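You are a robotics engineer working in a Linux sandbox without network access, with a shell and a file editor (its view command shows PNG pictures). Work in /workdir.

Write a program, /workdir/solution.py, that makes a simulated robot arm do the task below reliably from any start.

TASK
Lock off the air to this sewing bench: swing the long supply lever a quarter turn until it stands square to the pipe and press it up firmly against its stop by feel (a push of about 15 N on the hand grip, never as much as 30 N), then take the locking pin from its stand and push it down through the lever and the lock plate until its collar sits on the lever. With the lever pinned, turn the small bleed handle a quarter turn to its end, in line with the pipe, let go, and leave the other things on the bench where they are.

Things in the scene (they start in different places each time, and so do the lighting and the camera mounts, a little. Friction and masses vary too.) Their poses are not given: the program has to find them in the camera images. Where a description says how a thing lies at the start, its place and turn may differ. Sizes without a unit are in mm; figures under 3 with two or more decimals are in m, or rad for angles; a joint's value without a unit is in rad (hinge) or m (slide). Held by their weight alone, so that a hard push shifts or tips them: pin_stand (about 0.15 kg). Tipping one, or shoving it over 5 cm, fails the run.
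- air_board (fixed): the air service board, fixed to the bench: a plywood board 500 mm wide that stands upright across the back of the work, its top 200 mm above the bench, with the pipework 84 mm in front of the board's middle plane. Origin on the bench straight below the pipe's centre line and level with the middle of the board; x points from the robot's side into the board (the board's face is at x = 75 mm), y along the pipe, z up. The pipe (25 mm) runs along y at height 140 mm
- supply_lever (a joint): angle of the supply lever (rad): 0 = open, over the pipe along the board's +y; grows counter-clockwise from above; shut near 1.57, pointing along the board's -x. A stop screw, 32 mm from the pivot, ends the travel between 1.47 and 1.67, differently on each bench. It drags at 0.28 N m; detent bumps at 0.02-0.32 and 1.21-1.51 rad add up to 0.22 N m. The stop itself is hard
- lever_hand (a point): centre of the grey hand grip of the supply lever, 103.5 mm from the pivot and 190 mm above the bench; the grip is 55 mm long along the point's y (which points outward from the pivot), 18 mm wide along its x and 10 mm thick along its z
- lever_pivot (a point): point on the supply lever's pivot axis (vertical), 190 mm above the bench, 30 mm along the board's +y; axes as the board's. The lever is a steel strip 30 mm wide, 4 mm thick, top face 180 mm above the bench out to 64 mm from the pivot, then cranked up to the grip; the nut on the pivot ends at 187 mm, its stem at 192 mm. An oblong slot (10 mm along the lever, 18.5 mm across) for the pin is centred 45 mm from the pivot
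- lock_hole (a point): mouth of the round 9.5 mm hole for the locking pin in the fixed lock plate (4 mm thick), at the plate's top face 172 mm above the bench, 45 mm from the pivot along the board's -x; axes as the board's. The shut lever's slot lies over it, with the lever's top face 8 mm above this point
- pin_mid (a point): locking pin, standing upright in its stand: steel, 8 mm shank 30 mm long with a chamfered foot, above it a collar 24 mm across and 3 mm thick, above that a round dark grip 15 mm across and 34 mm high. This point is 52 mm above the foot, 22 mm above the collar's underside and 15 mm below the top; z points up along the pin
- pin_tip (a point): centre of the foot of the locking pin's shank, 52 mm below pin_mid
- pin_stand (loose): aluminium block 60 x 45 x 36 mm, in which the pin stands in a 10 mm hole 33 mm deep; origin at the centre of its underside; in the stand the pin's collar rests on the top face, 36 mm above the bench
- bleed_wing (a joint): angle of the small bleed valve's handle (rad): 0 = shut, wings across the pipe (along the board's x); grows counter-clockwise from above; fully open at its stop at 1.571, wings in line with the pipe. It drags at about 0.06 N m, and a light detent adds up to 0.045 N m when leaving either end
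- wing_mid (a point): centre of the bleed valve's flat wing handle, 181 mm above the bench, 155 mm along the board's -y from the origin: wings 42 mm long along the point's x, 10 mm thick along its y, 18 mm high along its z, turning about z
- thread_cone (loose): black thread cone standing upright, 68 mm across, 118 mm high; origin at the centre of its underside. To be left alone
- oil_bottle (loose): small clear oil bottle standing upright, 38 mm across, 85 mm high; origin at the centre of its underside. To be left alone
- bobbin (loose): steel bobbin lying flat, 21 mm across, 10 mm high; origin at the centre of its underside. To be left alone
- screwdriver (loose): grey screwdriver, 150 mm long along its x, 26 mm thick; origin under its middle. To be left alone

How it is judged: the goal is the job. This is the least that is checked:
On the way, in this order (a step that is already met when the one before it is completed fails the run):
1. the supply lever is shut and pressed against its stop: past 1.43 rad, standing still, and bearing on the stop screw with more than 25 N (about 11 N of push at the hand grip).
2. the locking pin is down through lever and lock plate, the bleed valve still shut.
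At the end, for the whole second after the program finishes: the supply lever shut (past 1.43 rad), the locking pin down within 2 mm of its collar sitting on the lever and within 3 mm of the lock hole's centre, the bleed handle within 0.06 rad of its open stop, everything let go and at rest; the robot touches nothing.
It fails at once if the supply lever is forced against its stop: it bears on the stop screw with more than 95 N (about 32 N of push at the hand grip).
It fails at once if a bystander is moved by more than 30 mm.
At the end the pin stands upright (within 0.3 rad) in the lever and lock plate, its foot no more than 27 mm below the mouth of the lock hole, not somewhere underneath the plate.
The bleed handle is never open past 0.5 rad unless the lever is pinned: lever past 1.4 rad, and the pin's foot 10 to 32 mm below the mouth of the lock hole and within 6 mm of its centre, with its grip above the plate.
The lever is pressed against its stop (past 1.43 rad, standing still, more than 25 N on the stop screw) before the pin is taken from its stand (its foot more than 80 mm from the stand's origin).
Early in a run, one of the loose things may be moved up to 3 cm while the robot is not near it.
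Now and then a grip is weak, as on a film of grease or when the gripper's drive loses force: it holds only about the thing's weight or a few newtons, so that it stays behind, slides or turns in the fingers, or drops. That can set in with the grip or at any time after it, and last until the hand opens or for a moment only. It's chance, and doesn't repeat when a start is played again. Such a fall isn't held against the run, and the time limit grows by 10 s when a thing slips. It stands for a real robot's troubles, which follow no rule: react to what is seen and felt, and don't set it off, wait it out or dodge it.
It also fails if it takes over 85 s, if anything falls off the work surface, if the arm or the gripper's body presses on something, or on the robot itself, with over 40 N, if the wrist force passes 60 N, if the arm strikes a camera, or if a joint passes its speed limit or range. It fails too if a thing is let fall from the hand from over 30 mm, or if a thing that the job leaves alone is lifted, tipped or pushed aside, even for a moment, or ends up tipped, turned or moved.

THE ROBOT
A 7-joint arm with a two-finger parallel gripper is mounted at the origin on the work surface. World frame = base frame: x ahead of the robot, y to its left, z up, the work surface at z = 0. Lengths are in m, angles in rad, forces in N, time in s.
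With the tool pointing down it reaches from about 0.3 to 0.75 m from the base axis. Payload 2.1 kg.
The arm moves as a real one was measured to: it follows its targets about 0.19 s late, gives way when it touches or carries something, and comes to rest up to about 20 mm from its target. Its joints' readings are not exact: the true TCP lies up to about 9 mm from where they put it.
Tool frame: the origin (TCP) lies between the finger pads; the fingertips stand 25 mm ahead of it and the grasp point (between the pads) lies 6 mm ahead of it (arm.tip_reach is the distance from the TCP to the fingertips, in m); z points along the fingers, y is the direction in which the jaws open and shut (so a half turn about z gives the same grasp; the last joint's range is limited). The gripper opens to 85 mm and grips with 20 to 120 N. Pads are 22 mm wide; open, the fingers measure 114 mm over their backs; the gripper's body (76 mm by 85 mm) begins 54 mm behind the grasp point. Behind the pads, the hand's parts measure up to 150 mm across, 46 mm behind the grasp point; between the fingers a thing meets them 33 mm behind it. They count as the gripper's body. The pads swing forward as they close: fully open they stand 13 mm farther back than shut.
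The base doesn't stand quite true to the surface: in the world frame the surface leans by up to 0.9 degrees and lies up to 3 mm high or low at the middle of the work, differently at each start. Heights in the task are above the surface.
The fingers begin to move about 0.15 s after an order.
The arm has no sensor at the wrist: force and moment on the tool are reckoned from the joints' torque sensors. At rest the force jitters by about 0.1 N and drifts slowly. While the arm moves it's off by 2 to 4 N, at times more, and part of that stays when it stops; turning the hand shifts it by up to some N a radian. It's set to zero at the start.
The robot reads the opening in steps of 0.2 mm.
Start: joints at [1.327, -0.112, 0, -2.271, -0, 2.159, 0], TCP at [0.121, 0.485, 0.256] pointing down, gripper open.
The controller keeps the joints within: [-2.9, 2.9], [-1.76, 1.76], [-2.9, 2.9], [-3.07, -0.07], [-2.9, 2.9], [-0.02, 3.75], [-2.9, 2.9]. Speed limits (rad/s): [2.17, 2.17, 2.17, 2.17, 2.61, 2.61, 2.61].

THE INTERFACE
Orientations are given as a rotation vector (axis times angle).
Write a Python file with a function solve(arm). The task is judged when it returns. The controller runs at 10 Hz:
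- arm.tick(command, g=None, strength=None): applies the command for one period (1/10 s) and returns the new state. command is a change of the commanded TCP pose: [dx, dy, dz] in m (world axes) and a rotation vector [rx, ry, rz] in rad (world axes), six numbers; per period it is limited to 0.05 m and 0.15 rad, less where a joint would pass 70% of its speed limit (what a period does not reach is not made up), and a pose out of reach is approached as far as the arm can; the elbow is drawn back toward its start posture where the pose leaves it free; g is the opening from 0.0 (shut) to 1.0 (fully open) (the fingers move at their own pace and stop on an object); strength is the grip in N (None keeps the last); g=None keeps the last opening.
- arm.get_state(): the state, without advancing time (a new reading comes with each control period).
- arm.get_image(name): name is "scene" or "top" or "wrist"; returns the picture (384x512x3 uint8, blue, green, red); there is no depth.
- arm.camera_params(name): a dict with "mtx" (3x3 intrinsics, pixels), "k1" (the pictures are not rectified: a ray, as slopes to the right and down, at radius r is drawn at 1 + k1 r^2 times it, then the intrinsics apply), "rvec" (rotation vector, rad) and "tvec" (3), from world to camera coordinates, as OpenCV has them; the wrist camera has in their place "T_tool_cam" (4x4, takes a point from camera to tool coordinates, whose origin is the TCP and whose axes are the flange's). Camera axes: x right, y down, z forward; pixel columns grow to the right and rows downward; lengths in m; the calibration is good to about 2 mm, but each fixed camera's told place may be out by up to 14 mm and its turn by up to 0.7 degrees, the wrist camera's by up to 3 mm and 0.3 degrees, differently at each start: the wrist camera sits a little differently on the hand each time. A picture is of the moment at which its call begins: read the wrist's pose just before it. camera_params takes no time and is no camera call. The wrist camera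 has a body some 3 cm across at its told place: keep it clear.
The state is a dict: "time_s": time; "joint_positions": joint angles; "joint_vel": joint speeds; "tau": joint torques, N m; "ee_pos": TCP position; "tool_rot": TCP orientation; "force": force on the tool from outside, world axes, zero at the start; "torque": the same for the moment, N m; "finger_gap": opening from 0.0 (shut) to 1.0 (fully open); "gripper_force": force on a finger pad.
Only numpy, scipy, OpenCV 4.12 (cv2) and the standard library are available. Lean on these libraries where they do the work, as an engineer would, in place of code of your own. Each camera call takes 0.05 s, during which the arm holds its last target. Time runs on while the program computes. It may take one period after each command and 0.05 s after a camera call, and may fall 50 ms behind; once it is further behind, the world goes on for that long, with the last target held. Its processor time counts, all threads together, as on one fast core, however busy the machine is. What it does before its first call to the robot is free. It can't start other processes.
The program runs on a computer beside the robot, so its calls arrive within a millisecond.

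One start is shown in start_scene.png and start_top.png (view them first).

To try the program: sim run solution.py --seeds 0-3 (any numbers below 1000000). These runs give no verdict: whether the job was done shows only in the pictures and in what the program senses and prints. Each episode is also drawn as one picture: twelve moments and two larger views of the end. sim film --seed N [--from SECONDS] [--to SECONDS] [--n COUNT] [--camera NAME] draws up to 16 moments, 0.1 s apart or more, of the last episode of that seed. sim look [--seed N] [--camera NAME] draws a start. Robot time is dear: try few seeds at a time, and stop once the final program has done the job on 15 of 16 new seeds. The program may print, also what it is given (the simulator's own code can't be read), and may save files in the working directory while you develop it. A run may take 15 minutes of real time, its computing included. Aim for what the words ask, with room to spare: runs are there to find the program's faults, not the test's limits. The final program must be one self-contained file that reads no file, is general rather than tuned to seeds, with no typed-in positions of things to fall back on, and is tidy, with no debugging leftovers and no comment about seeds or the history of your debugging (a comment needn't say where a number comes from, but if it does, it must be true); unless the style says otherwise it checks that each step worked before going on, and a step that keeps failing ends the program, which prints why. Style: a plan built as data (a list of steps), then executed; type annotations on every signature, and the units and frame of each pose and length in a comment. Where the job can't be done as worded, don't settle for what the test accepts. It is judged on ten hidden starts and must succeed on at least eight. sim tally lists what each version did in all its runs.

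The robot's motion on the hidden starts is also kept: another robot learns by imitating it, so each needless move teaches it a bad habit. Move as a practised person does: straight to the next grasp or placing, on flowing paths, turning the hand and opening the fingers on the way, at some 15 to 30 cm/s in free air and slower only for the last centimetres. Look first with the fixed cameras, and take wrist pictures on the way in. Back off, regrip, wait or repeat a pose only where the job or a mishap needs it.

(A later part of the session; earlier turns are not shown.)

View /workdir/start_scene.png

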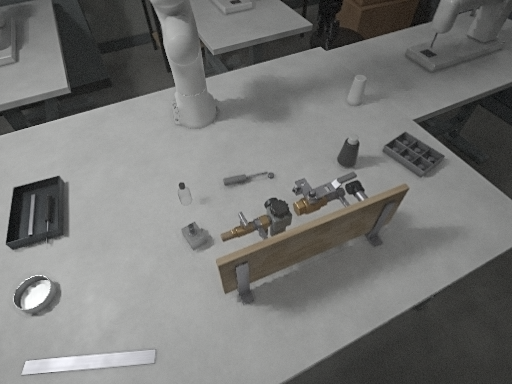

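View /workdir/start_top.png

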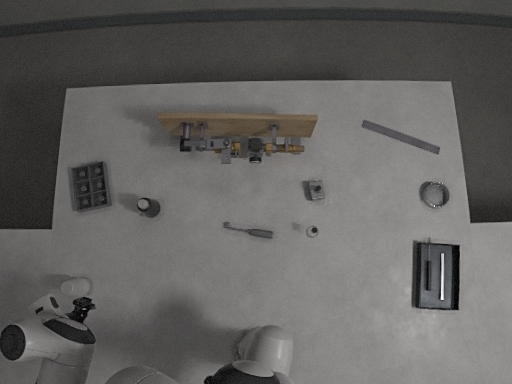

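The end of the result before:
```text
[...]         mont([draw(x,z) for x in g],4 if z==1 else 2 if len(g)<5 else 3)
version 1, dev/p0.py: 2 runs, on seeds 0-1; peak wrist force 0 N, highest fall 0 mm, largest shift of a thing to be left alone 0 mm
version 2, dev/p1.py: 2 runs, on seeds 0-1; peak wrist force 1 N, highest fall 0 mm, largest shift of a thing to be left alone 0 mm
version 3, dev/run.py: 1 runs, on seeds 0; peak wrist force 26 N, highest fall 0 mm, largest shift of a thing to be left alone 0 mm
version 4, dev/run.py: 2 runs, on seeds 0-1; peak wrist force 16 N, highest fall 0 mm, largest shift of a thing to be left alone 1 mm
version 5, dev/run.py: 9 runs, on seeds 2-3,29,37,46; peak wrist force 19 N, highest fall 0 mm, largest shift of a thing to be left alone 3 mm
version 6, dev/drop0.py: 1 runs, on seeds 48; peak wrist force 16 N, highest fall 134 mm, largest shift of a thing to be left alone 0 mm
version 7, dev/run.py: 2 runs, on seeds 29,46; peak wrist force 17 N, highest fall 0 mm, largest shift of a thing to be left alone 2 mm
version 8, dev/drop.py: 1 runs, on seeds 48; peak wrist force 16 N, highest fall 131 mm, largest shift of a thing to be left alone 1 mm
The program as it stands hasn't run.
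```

```bash
cd /workdir/dev && export OMP_NUM_THREADS=1; python3 show.py 7389 t 14 26 | cut -c1-170 | head -120; cat t31.py | head -30; cat rp.py
```

```bash
cd /workdir/dev && export OMP_NUM_THREADS=1; python3 show.py 6285 t 13 20 | cut -c1-170 | head -80; sim run --help
```

```text
14.00 carry_ [472.6   1.9 266.2] [ 0.054 -0.197 -0.001] [  4.2  -0.4 -10.1  -1.1] [2.1 0.8 0.9] 0.07 g13.2 49 p0.0
14.10 insert [473.6   0.1 261.2] [ 0.05 -0.2  -0.  ] [ 3.6  1.6 -7.9  2. ] [ 1.3 -1.3  0.9] -0.05 g13.2 49 p0.0
14.25 insert [474.6   0.2 253.6] [ 0.05  -0.202  0.001] [ 2.8  2.  -2.3  2. ] [2.5 0.3 0.8] 0.06 g13.2 49 p0.0
14.35 insert [475.4   1.9 251. ] [ 0.051 -0.201  0.   ] [ 1.9  0.4 -0.2  0.7] [ 3.7 -0.2  0.5] 0.03 g13.2 49 p0.0
14.50 insert [476.2   3.8 249.7] [ 0.052 -0.202  0.001] [ 0.9 -1.   0.8  0.3] [ 1.6 -0.1  0.2] -0.00 g13.2 49 p0.0
14.60 insert [476.5   3.  249.9] [ 0.052 -0.203  0.   ] [ 0.7 -0.1  0.6 -0.3] [ 1.2 -0.9  0.2] -0.03 g13.2 49 p0.0
14.75 insert [476.8   2.1 250.2] [ 0.051 -0.205  0.001] [ 0.4  1.  -0.5  1. ] [2.1 0.5 0.5] 0.06 g13.2 49 p0.0
14.85 insert [476.5   2.3 249.8] [ 0.051 -0.204  0.001] [ 0.6  0.8 -1.2  1. ] [ 2.  -0.4  0.3] -0.00 g13.2 49 p0.0
14.95 insert [475.9   3.1 248.5] [ 0.052 -0.205  0.001] [ 1.2  0.  -1.6  0.3] [1.7 0.4 1.4] 0.04 g13.2 49 p0.0
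15.05 insert [475.4   3.8 247.1] [ 0.052 -0.205  0.   ] [ 1.7 -0.7 -2.1  0.3] [ 1.5 -0.4 -0.3] -0.01 g13.2 49 p0.0
15.15 insert [475.6   3.4 246.1] [ 0.052 -0.206  0.001] [ 1.5 -0.4 -3.2 -0. ] [ 2.4  0.1 -0. ] 0.03 g13.2 49 p0.0
15.25 insert [476.4   2.5 244.7] [ 0.051 -0.207  0.001] [ 0.7  0.4 -4.1  0.9] [ 2.1 -0.4  0.6] 0.01 g13.2 49 p0.0
15.35 insert [476.8   2.  242.6] [ 0.051 -0.206  0.001] [ 0.3  0.8 -4.2  1.1] [2.7 0.4 0.8] 0.05 g13.2 49 p0.0
15.45 insert [476.4   2.1 239.7] [ 0.052 -0.206  0.001] [ 0.7  0.7 -3.5  0.8] [1.4 0.6 0.9] 0.05 g13.2 49 p0.0
15.55 insert [476.6   2.5 238.2] [ 0.052 -0.209 -0.   ] [ 0.5  0.3 -4.3  0.5] [1.3 0.2 3.5] 0.04 g13.2 49 p0.0
15.65 insert [476.9   2.7 238.2] [ 0.052 -0.21  -0.001] [ 0.2  0.  -6.4  0.4] [0.5 0.6 4.1] 0.06 g13.2 49 p0.0
15.75 insert [477.    2.7 238.1] [ 0.051 -0.212  0.001] [ 0.1  0.  -8.6  1. ] [-0.8  0.3  5.5] 0.04 g13.2 49 p0.0
15.85 insert [477.    2.6 238.1] [ 0.051 -0.213  0.002] [-0.1  0.2  2.8  1. ] [-1.2  0.3  6.4] 0.04 g13.2 49 p0.0
16.00 insert [476.7   2.7 238.8] [ 0.051 -0.213  0.003] [ 0.1 -0.4  6.  65. ] [0.6 0.2 0.3] 0.02 g13.2 49 p0.0
16.10 insert [476.9   2.4 240.3] [ 0.073 -0.216  0.001] [  0.   -0.7   7.1 113.6] [ 0.7 -0.1 -0.7] 0.01 g13.2 49 p0.0
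16.25 insert [476.   -0.5 243. ] [ 0.15  -0.233  0.004] [  1.3   0.5   5.4 207.3] [ 0.9 -0.2  1. ] 0.01 g13.2 49 p0.0
16.35 insert [475.3  -2.1 243.8] [ 0.217 -0.254  0.006] [  2.2   1.1   4.2 239.5] [-1.3 -0.2 -0.7] 0.03 g13.2 49 p0.0
16.50 insert [473.1  -5.  243.1] [ 0.338 -0.295  0.014] [  4.7   2.    4.5 302.7] [-1.   0.4 -0.4] 0.09 g13.2 49 p0.0
16.60 insert [472.3  -6.  242.9] [ 0.41  -0.32   0.016] [  5.8   1.9   4.6 329.1] [-0.9 -0.3 -0.6] 0.07 g13.2 49 p0.0
16.75 insert [470.8  -7.7 242. ] [ 0.526 -0.361  0.024] [  7.9   1.8   4.9 372.2] [-1.8 -1.5 -0.8] 0.08 g13.2 49 p0.0
16.85 insert [470.6  -8.9 241.4] [ 0.595 -0.387  0.023] [  8.8   2.3   5.2 356.9] [-4.3 -1.   1.5] 0.26 g13.2 49 p0.0
17.00 insert [469.2 -11.1 239. ] [ 0.705 -0.431  0.022] [ 11.1   4.    7.2 298. ] [-3.2 -2.3  0.8] 0.19 g13.2 49 p0.0
17.10 insert [468.3 -11.3 238.5] [ 0.775 -0.457  0.019] [ 12.4   4.3   7.6 228. ] [-0.5 -2.5 -0.8] -0.19 g13.2 49 p0.0
17.25 insert [469.1 -15.1 240.1] [ 0.891 -0.503  0.02 ] [ 11.5   8.2   5.5 111.9] [-2.5 -1.   0.2] 0.16 g13.2 49 p0.0
17.35 insert [472.1 -14.1 242.9] [ 0.942 -0.527  0.021] [ 8.3  7.1  2.6 61.4] [-0.7 -0.7 -0. ] 0.04 g13.2 49 p0.0
17.50 insert [478.  -10.3 244.5] [ 0.984 -0.538  0.004] [ 1.5  2.4  0.5 19.9] [ 1.5 -0.4  0.3] -0.06 g13.2 49 p0.0
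17.60 insert [478.2  -8.1 243.1] [ 0.988 -0.535  0.005] [ 0.7 -0.3  1.7 15.9] [0.3 0.2 0. ] -0.02 g13.2 49 p0.0
17.75 insert [476.7  -8.3 242.4] [ 0.996 -0.534  0.007] [ 1.2 -0.9  2.   7.3] [1.  1.  0.5] 0.00 g13.2 49 p0.0
17.85 insert [475.4 -10.6 241.9] [ 0.998 -0.536  0.01 ] [2.3 1.4 2.4 5.9] [-0.8  0.3  0.4] 0.06 g13.2 49 p0.0
18.00 insert [475.8 -11.  242.7] [ 0.993 -0.54   0.01 ] [ 1.8  1.6  1.7 11.1] [1.5 0.5 0.6] -0.03 g13.2 49 p0.0
18.10 insert [476.2  -8.6 243.3] [ 0.994 -0.542  0.01 ] [ 1.5 -0.9  1.   9.5] [-0.1 -1.   0. ] -0.05 g13.2 49 p0.0
18.25 insert [476.3  -7.3 243.6] [ 1.001 -0.539  0.006] [ 1.3 -2.4  0.6  2.7] [-0.3 -0.3 -0.2] -0.00 g13.2 49 p0.0
18.35 insert [476.2  -8.3 243.6] [ 1.002 -0.539  0.006] [ 1.3 -1.5  0.6  2.3] [-0.4 -0.2 -0.8] -0.00 g13.2 49 p0.0
18.50 insert [476.5 -10.5 243.6] [ 1.    -0.54   0.004] [1.  0.8 0.6 3.5] [0.3 0.1 0.6] -0.01 g13.2 49 p0.0
18.60 insert [476.6 -10.5 243.5] [ 1.    -0.54   0.004] [0.8 0.8 0.6 4.1] [0.5 0.3 1.5] -0.01 g13.2 49 p0.0
18.75 insert [476.8  -9.1 243.6] [ 0.999 -0.54   0.004] [ 0.5 -0.5  0.6  4.7] [ 0.2 -0.2  0.8] -0.03 g13.2 49 p0.0
18.85 insert [476.6  -8.8 243.4] [ 0.999 -0.539  0.005] [ 0.7 -0.9  0.1  4.3] [-0.1 -0.   1. ] -0.01 g13.2 49 p0.0
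18.95 insert [476.2  -9.1 243.5] [ 1.    -0.539  0.007] [ 1.1 -0.6 -1.   3.9] [-0.   0.   0.7] 0.00 g13.2 49 p0.0
19.05 insert [476.4  -9.5 243.3] [ 1.    -0.541  0.006] [ 0.9 -0.2 -2.5  3.8] [0.8 0.5 0.5] -0.00 g13.2 49 p0.0
19.15 insert [476.6  -9.2 242.4] [ 1.    -0.543  0.006] [ 0.8 -0.6 -3.8  3.6] [0.4 0.3 0.8] -0.00 g13.2 49 p0.0
19.25 insert [476.5  -8.6 240.7] [ 1.    -0.544  0.008] [ 0.9 -1.3 -4.3  3.8] [-0.5  0.2  1.3] 0.00 g13.2 49 p0.0
19.35 insert [476.3  -8.4 238.9] [ 0.999 -0.546  0.01 ] [ 1.1 -1.8 -4.7  4.2] [-0.3  0.3  2.2] 0.05 g13.2 49 p0.0
19.45 insert [476.1  -7.7 237.6] [ 1.    -0.548  0.012] [ 1.4 -2.6 -5.6  4. ] [-0.4 -0.   5. ] 0.08 g13.2 49 p0.0
19.55 insert [476.4  -7.8 237.4] [ 1.    -0.552  0.011] [ 1.1 -2.7 -7.7  3.7] [-0.4 -0.5  3.7] 0.09 g13.2 49 p0.0
19.65 insert [476.7  -7.8 237.3] [ 1.    -0.555  0.01 ] [ 0.8 -2.9 -9.7  3.6] [ 0.1 -0.2  4.2] 0.07 g13.2 49 p0.0
19.75 insert [477.1  -7.7 237.1] [ 1.    -0.558  0.009] [  0.4  -3.2 -11.4   3.8] [-0.1 -0.5  5.9] 0.09 g13.2 49 p0.0
19.85 insert [477.4  -7.8 236.9] [ 0.999 -0.561  0.008] [-0.4 -0.7  1.9  1.4] [-0.2 -0.1  4.8] 0.07 g13.2 49 p0.0
20.00 insert [477.3  -7.5 237.8] [ 1.001 -0.56   0.009] [-1.6 -2.1  3.5  1.2] [1.  0.1 0.6] -0.03 g13.2 49 p0.0
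20.10 insert [476.1  -8.2 237.9] [ 1.001 -0.556  0.012] [-1.3 -2.2  5.   2.3] [1.2 0.6 0.3] -0.01 g13.2 49 p0.0
20.25 insert [474.7  -9.4 240. ] [ 1.001 -0.551  0.013] [-1.1 -1.4  3.7  2.8] [ 0.9 -0.8  0.5] -0.06 g13.2 49 p0.0
20.35 insert [474.5 -10.4 241.7] [ 1.001 -0.548  0.009] [-0.7 -0.3  2.1  2.4] [ 0.7 -1.   0.9] -0.07 g13.2 49 p0.0
20.50 insert [473.6  -9.7 242.7] [ 1.002 -0.546  0.007] [ 0.4 -0.9  0.2  1.8] [ 0.2 -0.5  1. ] -0.04 g13.2 49 p0.0
20.60 insert [473.2  -9.  242.5] [ 1.002 -0.546  0.008] [ 0.7 -1.5 -0.6  1.1] [ 0.9 -0.7 -0.3] -0.05 g13.2 49 p0.0
20.70 insert [473.2  -8.6 242.4] [ 1.003 -0.545  0.008] [ 0.9 -1.8 -2.2  0.2] [ 0.7 -0.8  0.1] -0.05 g13.2 49 p0.0
20.80 insert [473.   -8.5 241.9] [ 1.003 -0.544  0.009] [ 1.1 -1.9 -3.6  0.6] [ 1.1 -0.6  0.3] -0.07 g13.2 49 p0.0
20.90 insert [472.3  -8.7 240.2] [ 1.002 -0.543  0.01 ] [ 1.8 -1.8 -4.1  2. ] [ 0.8 -0.   0.4] -0.05 g13.2 49 p0.0
21.00 insert [471.9  -8.3 238. ] [ 1.    -0.546  0.011] [ 2.3 -2.2 -4.1  3.4] [-0.1  1.1  0. ] 0.07 g13.2 49 p0.0
21.10 insert [472.4  -8.1 237.3] [ 1.001 -0.55   0.01 ] [ 1.9 -2.5 -5.6  2.9] [-0.1 -0.6  3.4] 0.08 g13.2 49 p0.0
21.20 insert [472.7  -8.1 237.3] [ 1.003 -0.551  0.008] [ 1.6 -2.6 -7.8  0.7] [ 0.5 -0.5  4.4] 0.08 g13.2 49 p0.0
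21.30 insert [473.1  -8.1 237.2] [ 1.003 -0.554  0.007] [ 1.1 -2.7 -9.9  0.9] [-0.3  0.4  4.9] 0.13 g13.2 49 p0.0
21.40 insert [473.7  -8.1 236.9] [ 1.002 -0.558  0.006] [  0.5  -2.9 -11.5   1.8] [-0.3 -0.7  5.7] 0.07 g13.2 49 p0.0
21.50 insert [473.9  -8.1 236.8] [ 1.003 -0.559  0.005] [  0.1  -3.1 -12.7   0.8] [-0.8 -0.4  6.8] 0.14 g13.2 49 p0.0
21.60 insert [474.   -8.1 236.8] [ 1.004 -0.559  0.004] [-0.2 -0.7  1.7 -0.9] [-0.8 -0.5  5.9] 0.10 g13.2 49 p0.0
21.75 insert [474.   -7.8 237.7] [ 1.005 -0.559  0.005] [ 0.2 -1.3  3.3 -2.1] [ 0.5 -0.2  1. ] -0.02 g13.2 49 p0.0
21.85 insert [473.6  -8.1 238.3] [ 1.004 -0.557  0.008] [ 0.7 -1.2  4.5 -0.6] [ 0.4  0.3 -0.2] -0.00 g13.2 49 p0.0
22.00 insert [474.3  -8.8 240.3] [ 1.003 -0.55   0.008] [ 0.6 -0.2  3.3  0.6] [0.3 0.2 0.7] -0.02 g13.2 49 p0.0
22.10 insert [474.7  -8.4 241.4] [ 1.003 -0.547  0.006] [ 0.3 -0.6  2.2  0.5] [0.4 0.  0.3] -0.02 g13.2 49 p0.0
22.25 insert [474.8  -6.9 242.5] [ 1.002 -0.545  0.006] [ -0.4  -1.3   1.7 -63.9] [ 1.4  0.1 -0.4] -0.02 g13.2 49 p0.0
22.35 insert [475.3  -7.7 242.6] [ 0.972 -0.537  0.011] [  -1.7    0.3    2.2 -106.4] [ 1.  -1.2  0.4] -0.05 g13.2 49 p0.0
22.50 insert [475.8  -7.3 242.2] [ 0.894 -0.511  0.011] [  -4.2    1.7    3.9 -203.5] [-0.1  0.8  1. ] 0.07 g13.2 49 p0.0
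22.60 insert [475.3  -5.6 242.5] [ 0.825 -0.492  0.014] [  -4.9    1.     4.4 -235.9] [ 0.6 -0.6 -0.1] -0.04 g13.2 49 p0.0
22.75 insert [473.6  -1.8 244. ] [ 0.699 -0.455  0.012] [  -4.6   -1.3    4.4 -270.1] [1.3 1.2 0.3] 0.04 g13.2 49 p0.0
22.85 insert [471.7   0.7 245.4] [ 0.623 -0.437  0.014] [  -3.2   -3.2    3.5 -246.9] [0.7 0.4 0.5] 0.01 g13.2 49 p0.0
23.00 insert [469.2   1.9 247.4] [ 0.5   -0.405  0.012] [  -0.6   -3.6    2.3 -173.5] [ 1.6  0.3 -0.2] -0.01 g13.2 49 p0.0
23.10 insert [467.9   2.3 248.5] [ 0.426 -0.388  0.011] [  1.   -3.8   1.3 -99.8] [ 2.5 -0.5 -0.4] -0.07 g13.2 49 p0.0
23.25 insert [467.6   3.  249.9] [ 0.354 -0.373  0.006] [  2.1  -4.1   0.3 -27.4] [1.2 0.3 0.1] -0.00 g13.2 49 p0.0
23.35 insert [467.8   2.7 250. ] [ 0.338 -0.37   0.005] [  2.4  -3.5   0.5 -12.1] [1.7 0.3 0.8] -0.02 g13.2 49 p0.0
23.50 insert [468.    0.6 249.8] [ 0.338 -0.369  0.002] [  3.   -1.    1.  -11.6] [ 1.3 -0.4  0.6] -0.03 g13.2 49 p0.0
23.60 insert [468.1  -0.2 249.6] [ 0.334 -0.369  0.003] [ 3.1  0.2  1.4 -7.8] [ 1.9  0.2 -0.5] 0.00 g13.2 49 p0.0
23.75 insert [468.7  -0.4 249.5] [ 0.329 -0.366  0.001] [ 2.7  0.8  1.7 -2.6] [ 1.9  0.4 -0.4] -0.00 g13.2 49 p0.0
23.85 insert [469.3   0.1 249.7] [ 0.329 -0.366  0.   ] [ 2.1  0.4  1.5 -2.3] [1.4 0.4 0.2] 0.01 g13.2 49 p0.0
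24.00 insert [469.6   0.9 249.8] [ 0.328 -0.366  0.001] [ 1.8 -0.2  1.5 -1.1] [ 1.3 -0.1  0.3] -0.02 g13.2 49 p0.0
24.10 insert [469.6   0.5 249.9] [ 0.327 -0.366  0.002] [ 1.8  0.3  1.4 -0.3] [ 0.8 -0.8  0.6] -0.05 g13.2 49 p0.0
24.25 insert [469.6  -0.1 250. ] [ 0.327 -0.367  0.003] [1.8 1.  1.4 0.5] [ 0.8 -0.7  0.2] -0.04 g13.2 49 p0.0
24.35 insert [469.7  -0.1 250. ] [ 0.327 -0.366  0.003] [1.7 0.9 1.4 0.4] [ 1.2 -0.5 -0.1] -0.05 g13.2 49 p0.0
24.50 insert [469.9   0.3 250. ] [ 0.327 -0.366  0.002] [1.4 0.4 1.5 0.4] [ 1.2  0.1 -0.1] -0.00 g13.2 49 p0.0
24.60 insert [470.    0.4 249.9] [ 0.327 -0.366  0.001] [1.4 0.4 1.6 0.1] [ 1.4  0.7 -0.9] 0.02 g13.2 49 p0.0
24.75 insert [470.2   0.2 250.2] [ 0.327 -0.366  0.001] [1.2 0.6 0.4 0.4] [ 1.7  0.7 -0.7] 0.03 g13.2 49 p0.0
24.85 insert [470.2   0.2 250.3] [ 0.326 -0.366  0.002] [ 1.1  0.6 -0.7  1.2] [ 1.6  1.  -0.8] 0.03 g13.2 49 p0.0
24.95 insert [470.6   0.4 250. ] [ 0.325 -0.367  0.003] [ 0.8  0.4 -2.1  2.2] [ 1.9  0.5 -0.7] 0.03 g13.2 49 p0.0
25.05 insert [471.    0.5 249. ] [ 0.325 -0.368  0.003] [ 0.4  0.3 -3.   1.9] [ 1.7  0.3 -0. ] 0.00 g13.2 49 p0.0
25.15 insert [471.1   0.4 247. ] [ 0.326 -0.369  0.003] [ 0.4  0.3 -3.3  1.7] [0.3 0.9 0.3] 0.06 g13.2 49 p0.0
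25.25 insert [471.5   0.3 245.9] [ 0.326 -0.371  0.002] [-0.1  0.2 -4.4  1.5] [0.6 0.6 2.8] 0.04 g13.2 49 p0.0
25.35 insert [471.9   0.4 245.9] [ 0.326 -0.374  0.001] [-0.5  0.1 -6.6  1.2] [0.2 0.2 3.3] 0.05 g13.2 49 p0.0
25.45 insert [472.1   0.3 245.9] [ 0.326 -0.377  0.001] [-0.8  0.1 -8.8  1.4] [-0.1 -0.2  5.5] 0.05 g13.2 49 p0.0
25.55 insert [472.2   0.3 245.8] [ 0.325 -0.379  0.002] [-0.5  0.2  1.4  1. ] [-0.3 -0.   6.6] 0.04 g13.2 49 p0.0
25.70 insert [472.1  -0.2 246.4] [ 0.326 -0.379  0.002] [-1.  -0.3  2.9  0.9] [1.6 0.3 1. ] 0.01 g13.2 49 p0.0
25.80 insert [471.4  -0.8 246.6] [ 0.326 -0.376  0.002] [-0.6 -0.3  4.1  0.9] [0.9 0.8 1.2] 0.05 g13.2 49 p0.0
25.95 insert [470.8  -2.6 248.5] [ 0.325 -0.372  0.003] [-0.1  0.5  3.   2.4] [ 0.9 -0.2 -0. ] -0.02 g13.2 49 p0.0
from show import *
from solution import Part,cylinder,box
from t29 import parts,cov
import multiprocessing as mp
a=np.array([62.7,60.3,39.5,37.1,7.43,11.77,6.4,2.5,4.0]);PP=parts(a);X=np.load('pinx.npy');KS=('9132','3107','1126','1202','3208','3454','4201','3525')
def data(i):
    d=load(KS[i]);G={};H={}
    for f in d['fits']:
        if f['place']=='place_held_pin':H.setdefault(f['t'],f)
    th=S.Thing(PP,S.place_held_pin,X[i],np.array([.003,.0004,.005,.05,.004]))
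    for f in list(H.values())[2:9]:th.accept(th.fit(view(f),cov,(3,2)),0)
    T=[r for r in d['t'] if r['s']['gripper_force']>40 and r['fn']==['take_pin']];r=T[0] if KS[i] not in('3454','3525') else T[-1]
    true=(S.transform(r['s']['ee_pos'],r['s']['tool_rot'])@th.poses()[0])[:3,3];tg=T[0]['s']['time_s'];St={round(r['s']['time_s'],2):r['s'] for r in d['t']}
    for f in d['fits']:
        if f['place']=='place_stand' and f['t']<tg:G.setdefault(f['t'],[]).append(f)
    return true,[(max(g,key=lambda f:f['share']),St[round(t,2)]) for t,g in G.items()],th.state
D=[data(i) for i in range(8)]
def lagged(f,s,tau):
    v=view(f);tw=S.jacobian(s['joint_positions'],s['ee_pos'])@s['joint_vel'];p=s['ee_pos'];v.pose=S.transform(p-tau*tw[:3],-tau*tw[3:])@S.transform(-p)@v.pose;return v,tw
def run(c):
    tau,dr,sp=c;E=[];SH=[]
    for true,F,_ in D:
        th=S.Thing(PP[:-1],lambda s:[S.transform(s[:3])],F[0][0]['prior'][:3].copy(),np.array([.03,.03,.005]));sh=[]
        for f,s in F:
            v,tw=lagged(f,s,tau);st=th.state if th.sightings else np.r_[f['state'][:2],th.state[2]]
            m=th.fit(v,f['covers'],start=th.search(v,f['covers'],(.005,.005,0),.0007,st));sh.append(m.share())
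            if m.share()>.5:th.accept(m,dr+sp*np.linalg.norm(tw[:3]))
        E.append((th.state-true)*1e3);SH.append(np.round(sh[:9],2))
    return c,np.array(E),SH
if __name__=='__main__':
from show import *
import time,multiprocessing as mp
class H:
    def photo(s):return s.v
    def pose(s):return S.transform(s.state['ee_pos'],s.state['tool_rot'])
    gap=S.Hand.gap;speed=S.Hand.speed
def frames(d,place):
    St={round(r['s']['time_s'],2):r['s'] for r in d['t']};G={}
    for f in d['fits']:
        if f['place']==place:G.setdefault(f['t'],f)
    return [(f,St[round(t,2)]) for t,f in G.items()]
def job():
    j=S.Job.__new__(S.Job);j.hand=H();j.pinned=False;j.photo_time=-1;j.due=lambda i:True;return j
_fs=S.Job.fit_stand
def fs(j,*a):m=_fs(j,*a);j.log.append('%.2f/%.2f/%.2f'%(m.share('pin','ring'),m.share('collar'),m.share('stand')));return m
S.Job.fit_stand=fs
def stand(a):
    k,off=a;d=load(k);F=[x for x in frames(d,'place_stand') if x[0]['parts'][-1][0]=='stand'][:8];j=job();j.log=[];p=F[0][0]['prior'];T=[]
    j.stand=S.Thing(S.STAND_PARTS,S.place_stand,np.r_[p[:3]+[off[0],off[1],.05*(len(p)==6)],p[3],0,0,0,0],S.STAND_DOUBT.copy())
    for f,s in F:
        j.hand.v=view(f);j.hand.state={**s,'ee_pos':s['ee_pos']};t=time.process_time();n=j.stand.sightings;j.watch_stand();T.append(time.process_time()-t);j.log.append('+' if j.stand.sightings>n else '-')
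    return f"{k} {off} {' '.join(j.log)} {(j.stand.state*1e3).round(1)[:6]} {max(T)*1e3:.0f}ms"
if __name__=='__main__':
    A=[(k,(0,0)) for k in('9132','3107','1126','1202','3208','3454','4201','3525','3478','3370','2134','1427','9909')]+[(k,(-.085,-.02)) for k in('3478','9132','3370','4201')]+[('1427',(0,.1)),('3107',(.09,.06))]
    for o in mp.get_context('fork').Pool(4).map(stand,A):print(o)
```

```text
13.05 carry_ [ 472.7 -145.7  271.7] [-0.087 -0.202  0.01 ] [ 7.1 26.   8.4 -1. ] [ 1.1 -9.3  0.3] -0.73 g13.2 49 p0.0
13.20 carry_ [ 479.1 -123.5  280.2] [-0.086 -0.198  0.007] [ 7.5 27.2  2.1 -1.8] [ 0.1 -7.9  0.1] -0.65 g13.2 49 p0.0
13.30 carry_ [ 483.4 -108.4  282.5] [-0.086 -0.196  0.007] [ 6.9 24.8 -1.6 -1.4] [ 1.2 -9.5  1.9] -0.76 g13.2 49 p0.0
13.45 carry_ [488.3 -85.2 282. ] [-0.084 -0.193  0.002] [ 6.2 14.5 -3.2 -3.3] [ 1.1 -8.3  1.4] -0.71 g13.2 49 p0.0
13.55 carry_ [489.9 -74.6 280.1] [-0.084 -0.189  0.001] [ 5.   3.9 -4.8 -4. ] [ 0.3 -7.5  0.4] -0.66 g13.2 49 p0.0
13.70 carry_ [492.  -68.2 276.4] [-0.085 -0.187  0.002] [ 3.8 -2.5 -9.3 -5.1] [ 0.7 -7.5  0.7] -0.63 g13.2 49 p0.0
13.80 carry_ [493.5 -69.1 273.2] [-0.086 -0.188  0.002] [  2.6  -1.7 -11.2  -5.4] [ 0.1 -7.8  0.4] -0.63 g13.2 49 p0.0
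13.95 insert [495.  -70.4 264.9] [-0.088 -0.186  0.   ] [ 1.7 -0.9 -9.3 -4.2] [ 1.4 -8.1  1.4] -0.66 g13.2 49 p0.0
14.05 insert [495.4 -70.7 259.6] [-0.091 -0.185  0.001] [ 1.3 -0.9 -4.5 -1.5] [ 1.3 -8.4 -0.1] -0.71 g13.2 49 p0.0
14.20 insert [495.4 -71.5 254. ] [-0.093 -0.183  0.002] [ 1.4 -0.2  0.4  0.9] [ 0.7 -8.4  0.2] -0.68 g13.2 49 p0.0
14.30 insert [495.6 -72.4 253. ] [-0.095 -0.183  0.002] [1.3 0.8 1.3 2.6] [ 0.3 -8.5  0. ] -0.68 g13.2 49 p0.0
14.45 insert [495.6 -72.  253. ] [-0.093 -0.183  0.001] [1.3 0.7 1.4 1.5] [ 0.2 -9.3  0.9] -0.77 g13.2 49 p0.0
14.55 insert [496.1 -70.7 253.2] [-0.092 -0.184 -0.   ] [ 0.8 -0.5  1.2 -0. ] [ 1.  -8.5  0.6] -0.70 g13.2 49 p0.0
14.70 insert [496.9 -69.9 253.6] [-0.09  -0.187 -0.   ] [ 0.  -1.2  0.9 -1.4] [-0.1 -8.2  1.3] -0.67 g13.2 49 p0.0
14.80 insert [496.7 -71.2 253.7] [-0.093 -0.187  0.001] [0.1 0.2 0.8 1.6] [ 0.3 -8.2  0.6] -0.66 g13.2 49 p0.0
14.95 insert [496.7 -72.  253.8] [-0.095 -0.187  0.002] [ 0.1  1.  -0.1  3.8] [-0.  -8.2 -0.2] -0.66 g13.2 49 p0.0
15.05 insert [496.8 -71.5 253.8] [-0.094 -0.187  0.002] [-0.   0.4 -1.2  2.8] [ 0.2 -8.3  0.3] -0.68 g13.2 49 p0.0
15.15 insert [496.5 -70.9 253.4] [-0.091 -0.186  0.001] [ 0.2 -0.4 -2.5  0. ] [ 0.9 -8.8  1. ] -0.72 g13.2 49 p0.0
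15.25 insert [495.9 -70.5 252.1] [-0.09  -0.185  0.   ] [ 0.9 -0.9 -3.1 -1.4] [ 1.  -8.3  0.8] -0.70 g13.2 49 p0.0
15.35 insert [495.5 -71.3 250.3] [-0.092 -0.186  0.001] [ 1.3 -0.2 -3.6  0.5] [ 0.5 -8.   1.1] -0.63 g13.2 49 p0.0
15.45 insert [495.5 -72.2 248.1] [-0.093 -0.186  0.001] [ 1.3  0.7 -3.6  2.4] [ 1.2 -7.6  0.2] -0.61 g13.2 49 p0.0
15.55 insert [495.8 -72.2 245.7] [-0.093 -0.186  0.001] [ 1.1  0.7 -3.3  2.1] [ 0.4 -8.4 -0.6] -0.67 g13.2 49 p0.0
15.65 insert [496.1 -71.5 243.3] [-0.091 -0.186  0.   ] [ 0.8 -0.2 -3.1  0.1] [ 0.3 -9.7  1.5] -0.78 g13.2 49 p0.0
15.75 insert [496.3 -70.5 240.8] [-0.09  -0.185 -0.   ] [ 0.6 -1.2 -2.8 -1.3] [ 1.3 -8.   1.3] -0.67 g13.2 49 p0.0
15.85 insert [496.1 -70.9 238.5] [-0.091 -0.185  0.001] [ 0.8 -0.9 -2.7 -0.1] [-0.4 -8.3  0.3] -0.69 g13.2 49 p0.0
15.95 insert [495.8 -71.  236.4] [-0.092 -0.185  0.002] [ 1.2 -0.9 -3.2  0.5] [ 0.6 -8.5  1.7] -0.72 g13.2 49 p0.0
16.05 insert [495.9 -71.  234.6] [-0.092 -0.184  0.002] [ 1.1 -1.  -4.5  0.5] [-0.4 -7.9  1. ] -0.65 g13.2 49 p0.0
16.15 insert [496.  -70.9 232.6] [-0.092 -0.184  0.002] [ 1.1 -1.2 -6.1  0.5] [ 0.5 -7.2  1.4] -0.61 g13.2 49 p0.0
16.25 insert [495.8 -70.9 229.8] [-0.092 -0.184  0.002] [ 1.3 -1.4 -6.8  0.6] [ 0.7 -7.1  1.6] -0.59 g13.2 49 p0.0
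16.35 insert [495.6 -70.8 226.4] [-0.092 -0.184  0.003] [ 1.6 -1.7 -6.5  0.7] [ 0.5 -7.4  0.5] -0.64 g13.2 49 p0.0
16.45 insert [495.6 -70.7 223.1] [-0.092 -0.184  0.003] [ 1.6 -1.9 -6.2  0.6] [ 0.7 -6.   1.6] -0.52 g13.2 49 p0.0
16.55 insert [496.2 -70.6 220.6] [-0.091 -0.185  0.003] [ 1.  -2.1 -6.6  0.4] [-0.9 -5.8  9.6] -0.57 g13.2 50 p0.0
16.65 insert [496.5 -70.3 220.7] [-0.091 -0.186  0.003] [-0.2 -0.3 -0.1 -0.5] [-1.3 -7.2  6. ] -0.64 g13.2 49 p0.0
16.75 insert [496.5 -70.4 220.8] [-0.091 -0.186  0.003] [-0.2 -0.2 -0.1 -0.3] [ 1.1 -9.3  1.4] -0.76 g19.1 0 p0.0
16.85 insert [496.4 -70.9 220.8] [-0.092 -0.186  0.004] [-0.2  0.4 -0.2  1. ] [ 1.3 -8.7  1.8] -0.71 g33.8 0 p0.0
16.95 insert [496.3 -71.3 220.8] [-0.093 -0.186  0.004] [-0.1  0.7 -0.2  1.9] [ 1.5 -8.3  1.3] -0.69 g39.9 0 p0.0
17.05 confir [496.3 -71.2 220.8] [-0.093 -0.186  0.004] [-0.1  0.6  3.5  1.7] [ 2.6 -8.5  1.7] -0.71 g39.9 0 p0.0
17.20 confir [496.9 -70.6 221.9] [-0.092 -0.187  0.004] [-0.7  0.  15.4  0.3] [ 1.4 -8.9  1. ] -0.73 g39.9 0 p0.0
17.30 confir [497.1 -70.3 226. ] [-0.091 -0.185  0.004] [-0.9 -0.3 22.1 -0.5] [ 0.9 -8.3 -0.4] -0.69 g39.9 0 p0.0
17.40 open_b [497.7 -70.4 235.1] [-0.091 -0.182  0.005] [-0.2 -6.5 22.2  0.2] [ 0.6 -7.4  0.1] -0.63 g39.9 0 p0.0
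17.50 open_b [498.2 -73.2 247. ] [-0.092 -0.181  0.003] [  1.9 -16.5  15.5   2.4] [ 0.1 -7.3  1.5] -0.64 g39.9 0 p0.0
17.60 open_b [498.6 -80.4 258.3] [-0.089 -0.178  0.002] [  5.3 -28.3   7.3   2.2] [ 0.6 -6.7  0.6] -0.62 g39.9 0 p0.0
17.70 open_b [499.2 -92.7 266.5] [-0.088 -0.168  0.004] [  9.9 -41.5   0.6   4. ] [-0.2 -7.3  0.7] -0.67 g39.9 0 p0.0
17.80 open_b [ 500.5 -111.1  271.7] [-0.085 -0.152  0.005] [ 13.8 -48.5  -3.3   3.4] [-0.1 -7.4  0.9] -0.67 g39.9 0 p0.0
17.90 open_b [ 503.3 -134.8  274.6] [-0.082 -0.131  0.004] [ 16.1 -50.2  -4.8   2.9] [ 0.  -7.7  1.2] -0.67 g39.9 0 p0.0
18.00 open_b [ 507.3 -160.9  275.8] [-0.08  -0.107  0.003] [ 17.2 -49.7  -4.6   3.6] [ 0.8 -7.4  0.6] -0.65 g39.9 0 p0.0
18.15 open_b [ 514.4 -199.3  276. ] [-0.08  -0.071  0.002] [ 15.5 -42.2  -3.7   5.1] [ 0.7 -9.2  0.4] -0.74 g39.9 0 p0.0
18.25 open_b [ 518.4 -220.7  275.4] [-0.079 -0.048  0.002] [ 13.6 -34.   -5.4   4.8] [-0.7 -7.8 -0.3] -0.67 g39.9 0 p0.0
18.40 open_b [ 524.6 -249.8  273.8] [-0.08  -0.022  0.001] [  7.9 -14.1 -12.7   7.3] [ 0.3 -8.5  0.7] -0.67 g39.9 0 p0.0
18.50 open_b [ 528.5 -261.2  268.8] [-0.08  -0.018  0.   ] [  3.8  -3.  -13.7   8.7] [-0.3 -8.4  0.3] -0.65 g39.9 0 p0.0
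18.65 open_b [ 528.9 -264.5  256.2] [-0.076 -0.002  0.002] [  2.9   0.1 -13.4   4.8] [-0.1 -8.6 -0.7] -0.75 g39.9 0 p0.0
18.75 open_b [ 530.5 -264.1  249.9] [-0.074 -0.     0.002] [  1.1  -0.  -14.    0.8] [ 0.1 -8.   0.4] -0.73 g39.9 0 p0.0
18.90 open_b [ 531.3 -264.1  239.4] [-0.074  0.     0.001] [ -0.    0.7 -17.4  -0.2] [ 0.5 -8.   1.9] -0.72 g39.9 0 p0.0
19.00 open_b [ 531.2 -264.1  232. ] [-0.076 -0.002  0.002] [ -0.    1.  -15.3   2.1] [-0.2 -7.5  1.9] -0.67 g39.9 0 p0.0
19.15 open_b [ 530.3 -262.8  219.8] [-0.075  0.     0.002] [ 0.8  0.3 -8.2  4. ] [-0.1 -8.7 -0.3] -0.78 g39.9 0 p0.0
19.25 open_b [ 530.5 -261.5  214.4] [-0.073  0.001  0.002] [ 0.7 -0.8 -3.   3. ] [-0.2 -8.3  0.6] -0.75 g39.9 0 p0.0
19.35 open_b [ 530.7 -260.4  211.8] [-0.071  0.003  0.003] [ 0.5 -1.8 -0.5  2.3] [-0.3 -7.4  0.3] -0.69 g34.1 0 p0.0
19.45 open_b [ 530.8 -260.1  211.7] [-0.071  0.003  0.004] [ 0.5 -1.9 -0.4  2.6] [ 0.4 -8.   0.7] -0.73 g19.3 0 p0.0
19.55 open_b [ 530.7 -261.5  211.9] [-0.071  0.002  0.002] [ 0.5 -0.5 -0.6  2.6] [-2.7 -6.2  1.4] -0.77 g9.1 36 p0.0
19.65 open_b [ 530.7 -261.5  211.8] [-0.071  0.002  0.002] [ 0.5 -0.6 -0.6  1.9] [-2.9 -7.4  3.4] -0.78 g9.1 36 p0.0
19.75 open_b [ 530.7 -261.5  211.8] [-0.071  0.002  0.002] [ 0.5 -0.6 -0.6 32.1] [-3.  -7.5  3.2] -0.78 g9.1 36 p0.0
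19.85 open_b [ 530.7 -261.5  211.8] [-0.061  0.001  0.003] [ 0.5 -0.6 -0.6 82.6] [-3.1 -6.5  4.6] -0.75 g9.1 36 p0.0
19.95 open_b [ 530.7 -261.5  211.8] [-0.023  0.001  0.003] [  0.5  -0.5  -0.6 134.3] [-2.5 -8.3  3.8] -0.90 g9.1 37 p0.0
usage: sim run [-h] [--seeds SEEDS] [--film] program

positional arguments:
  program

options:
  -h, --help     show this help message and exit
  --seeds SEEDS
  --film
```

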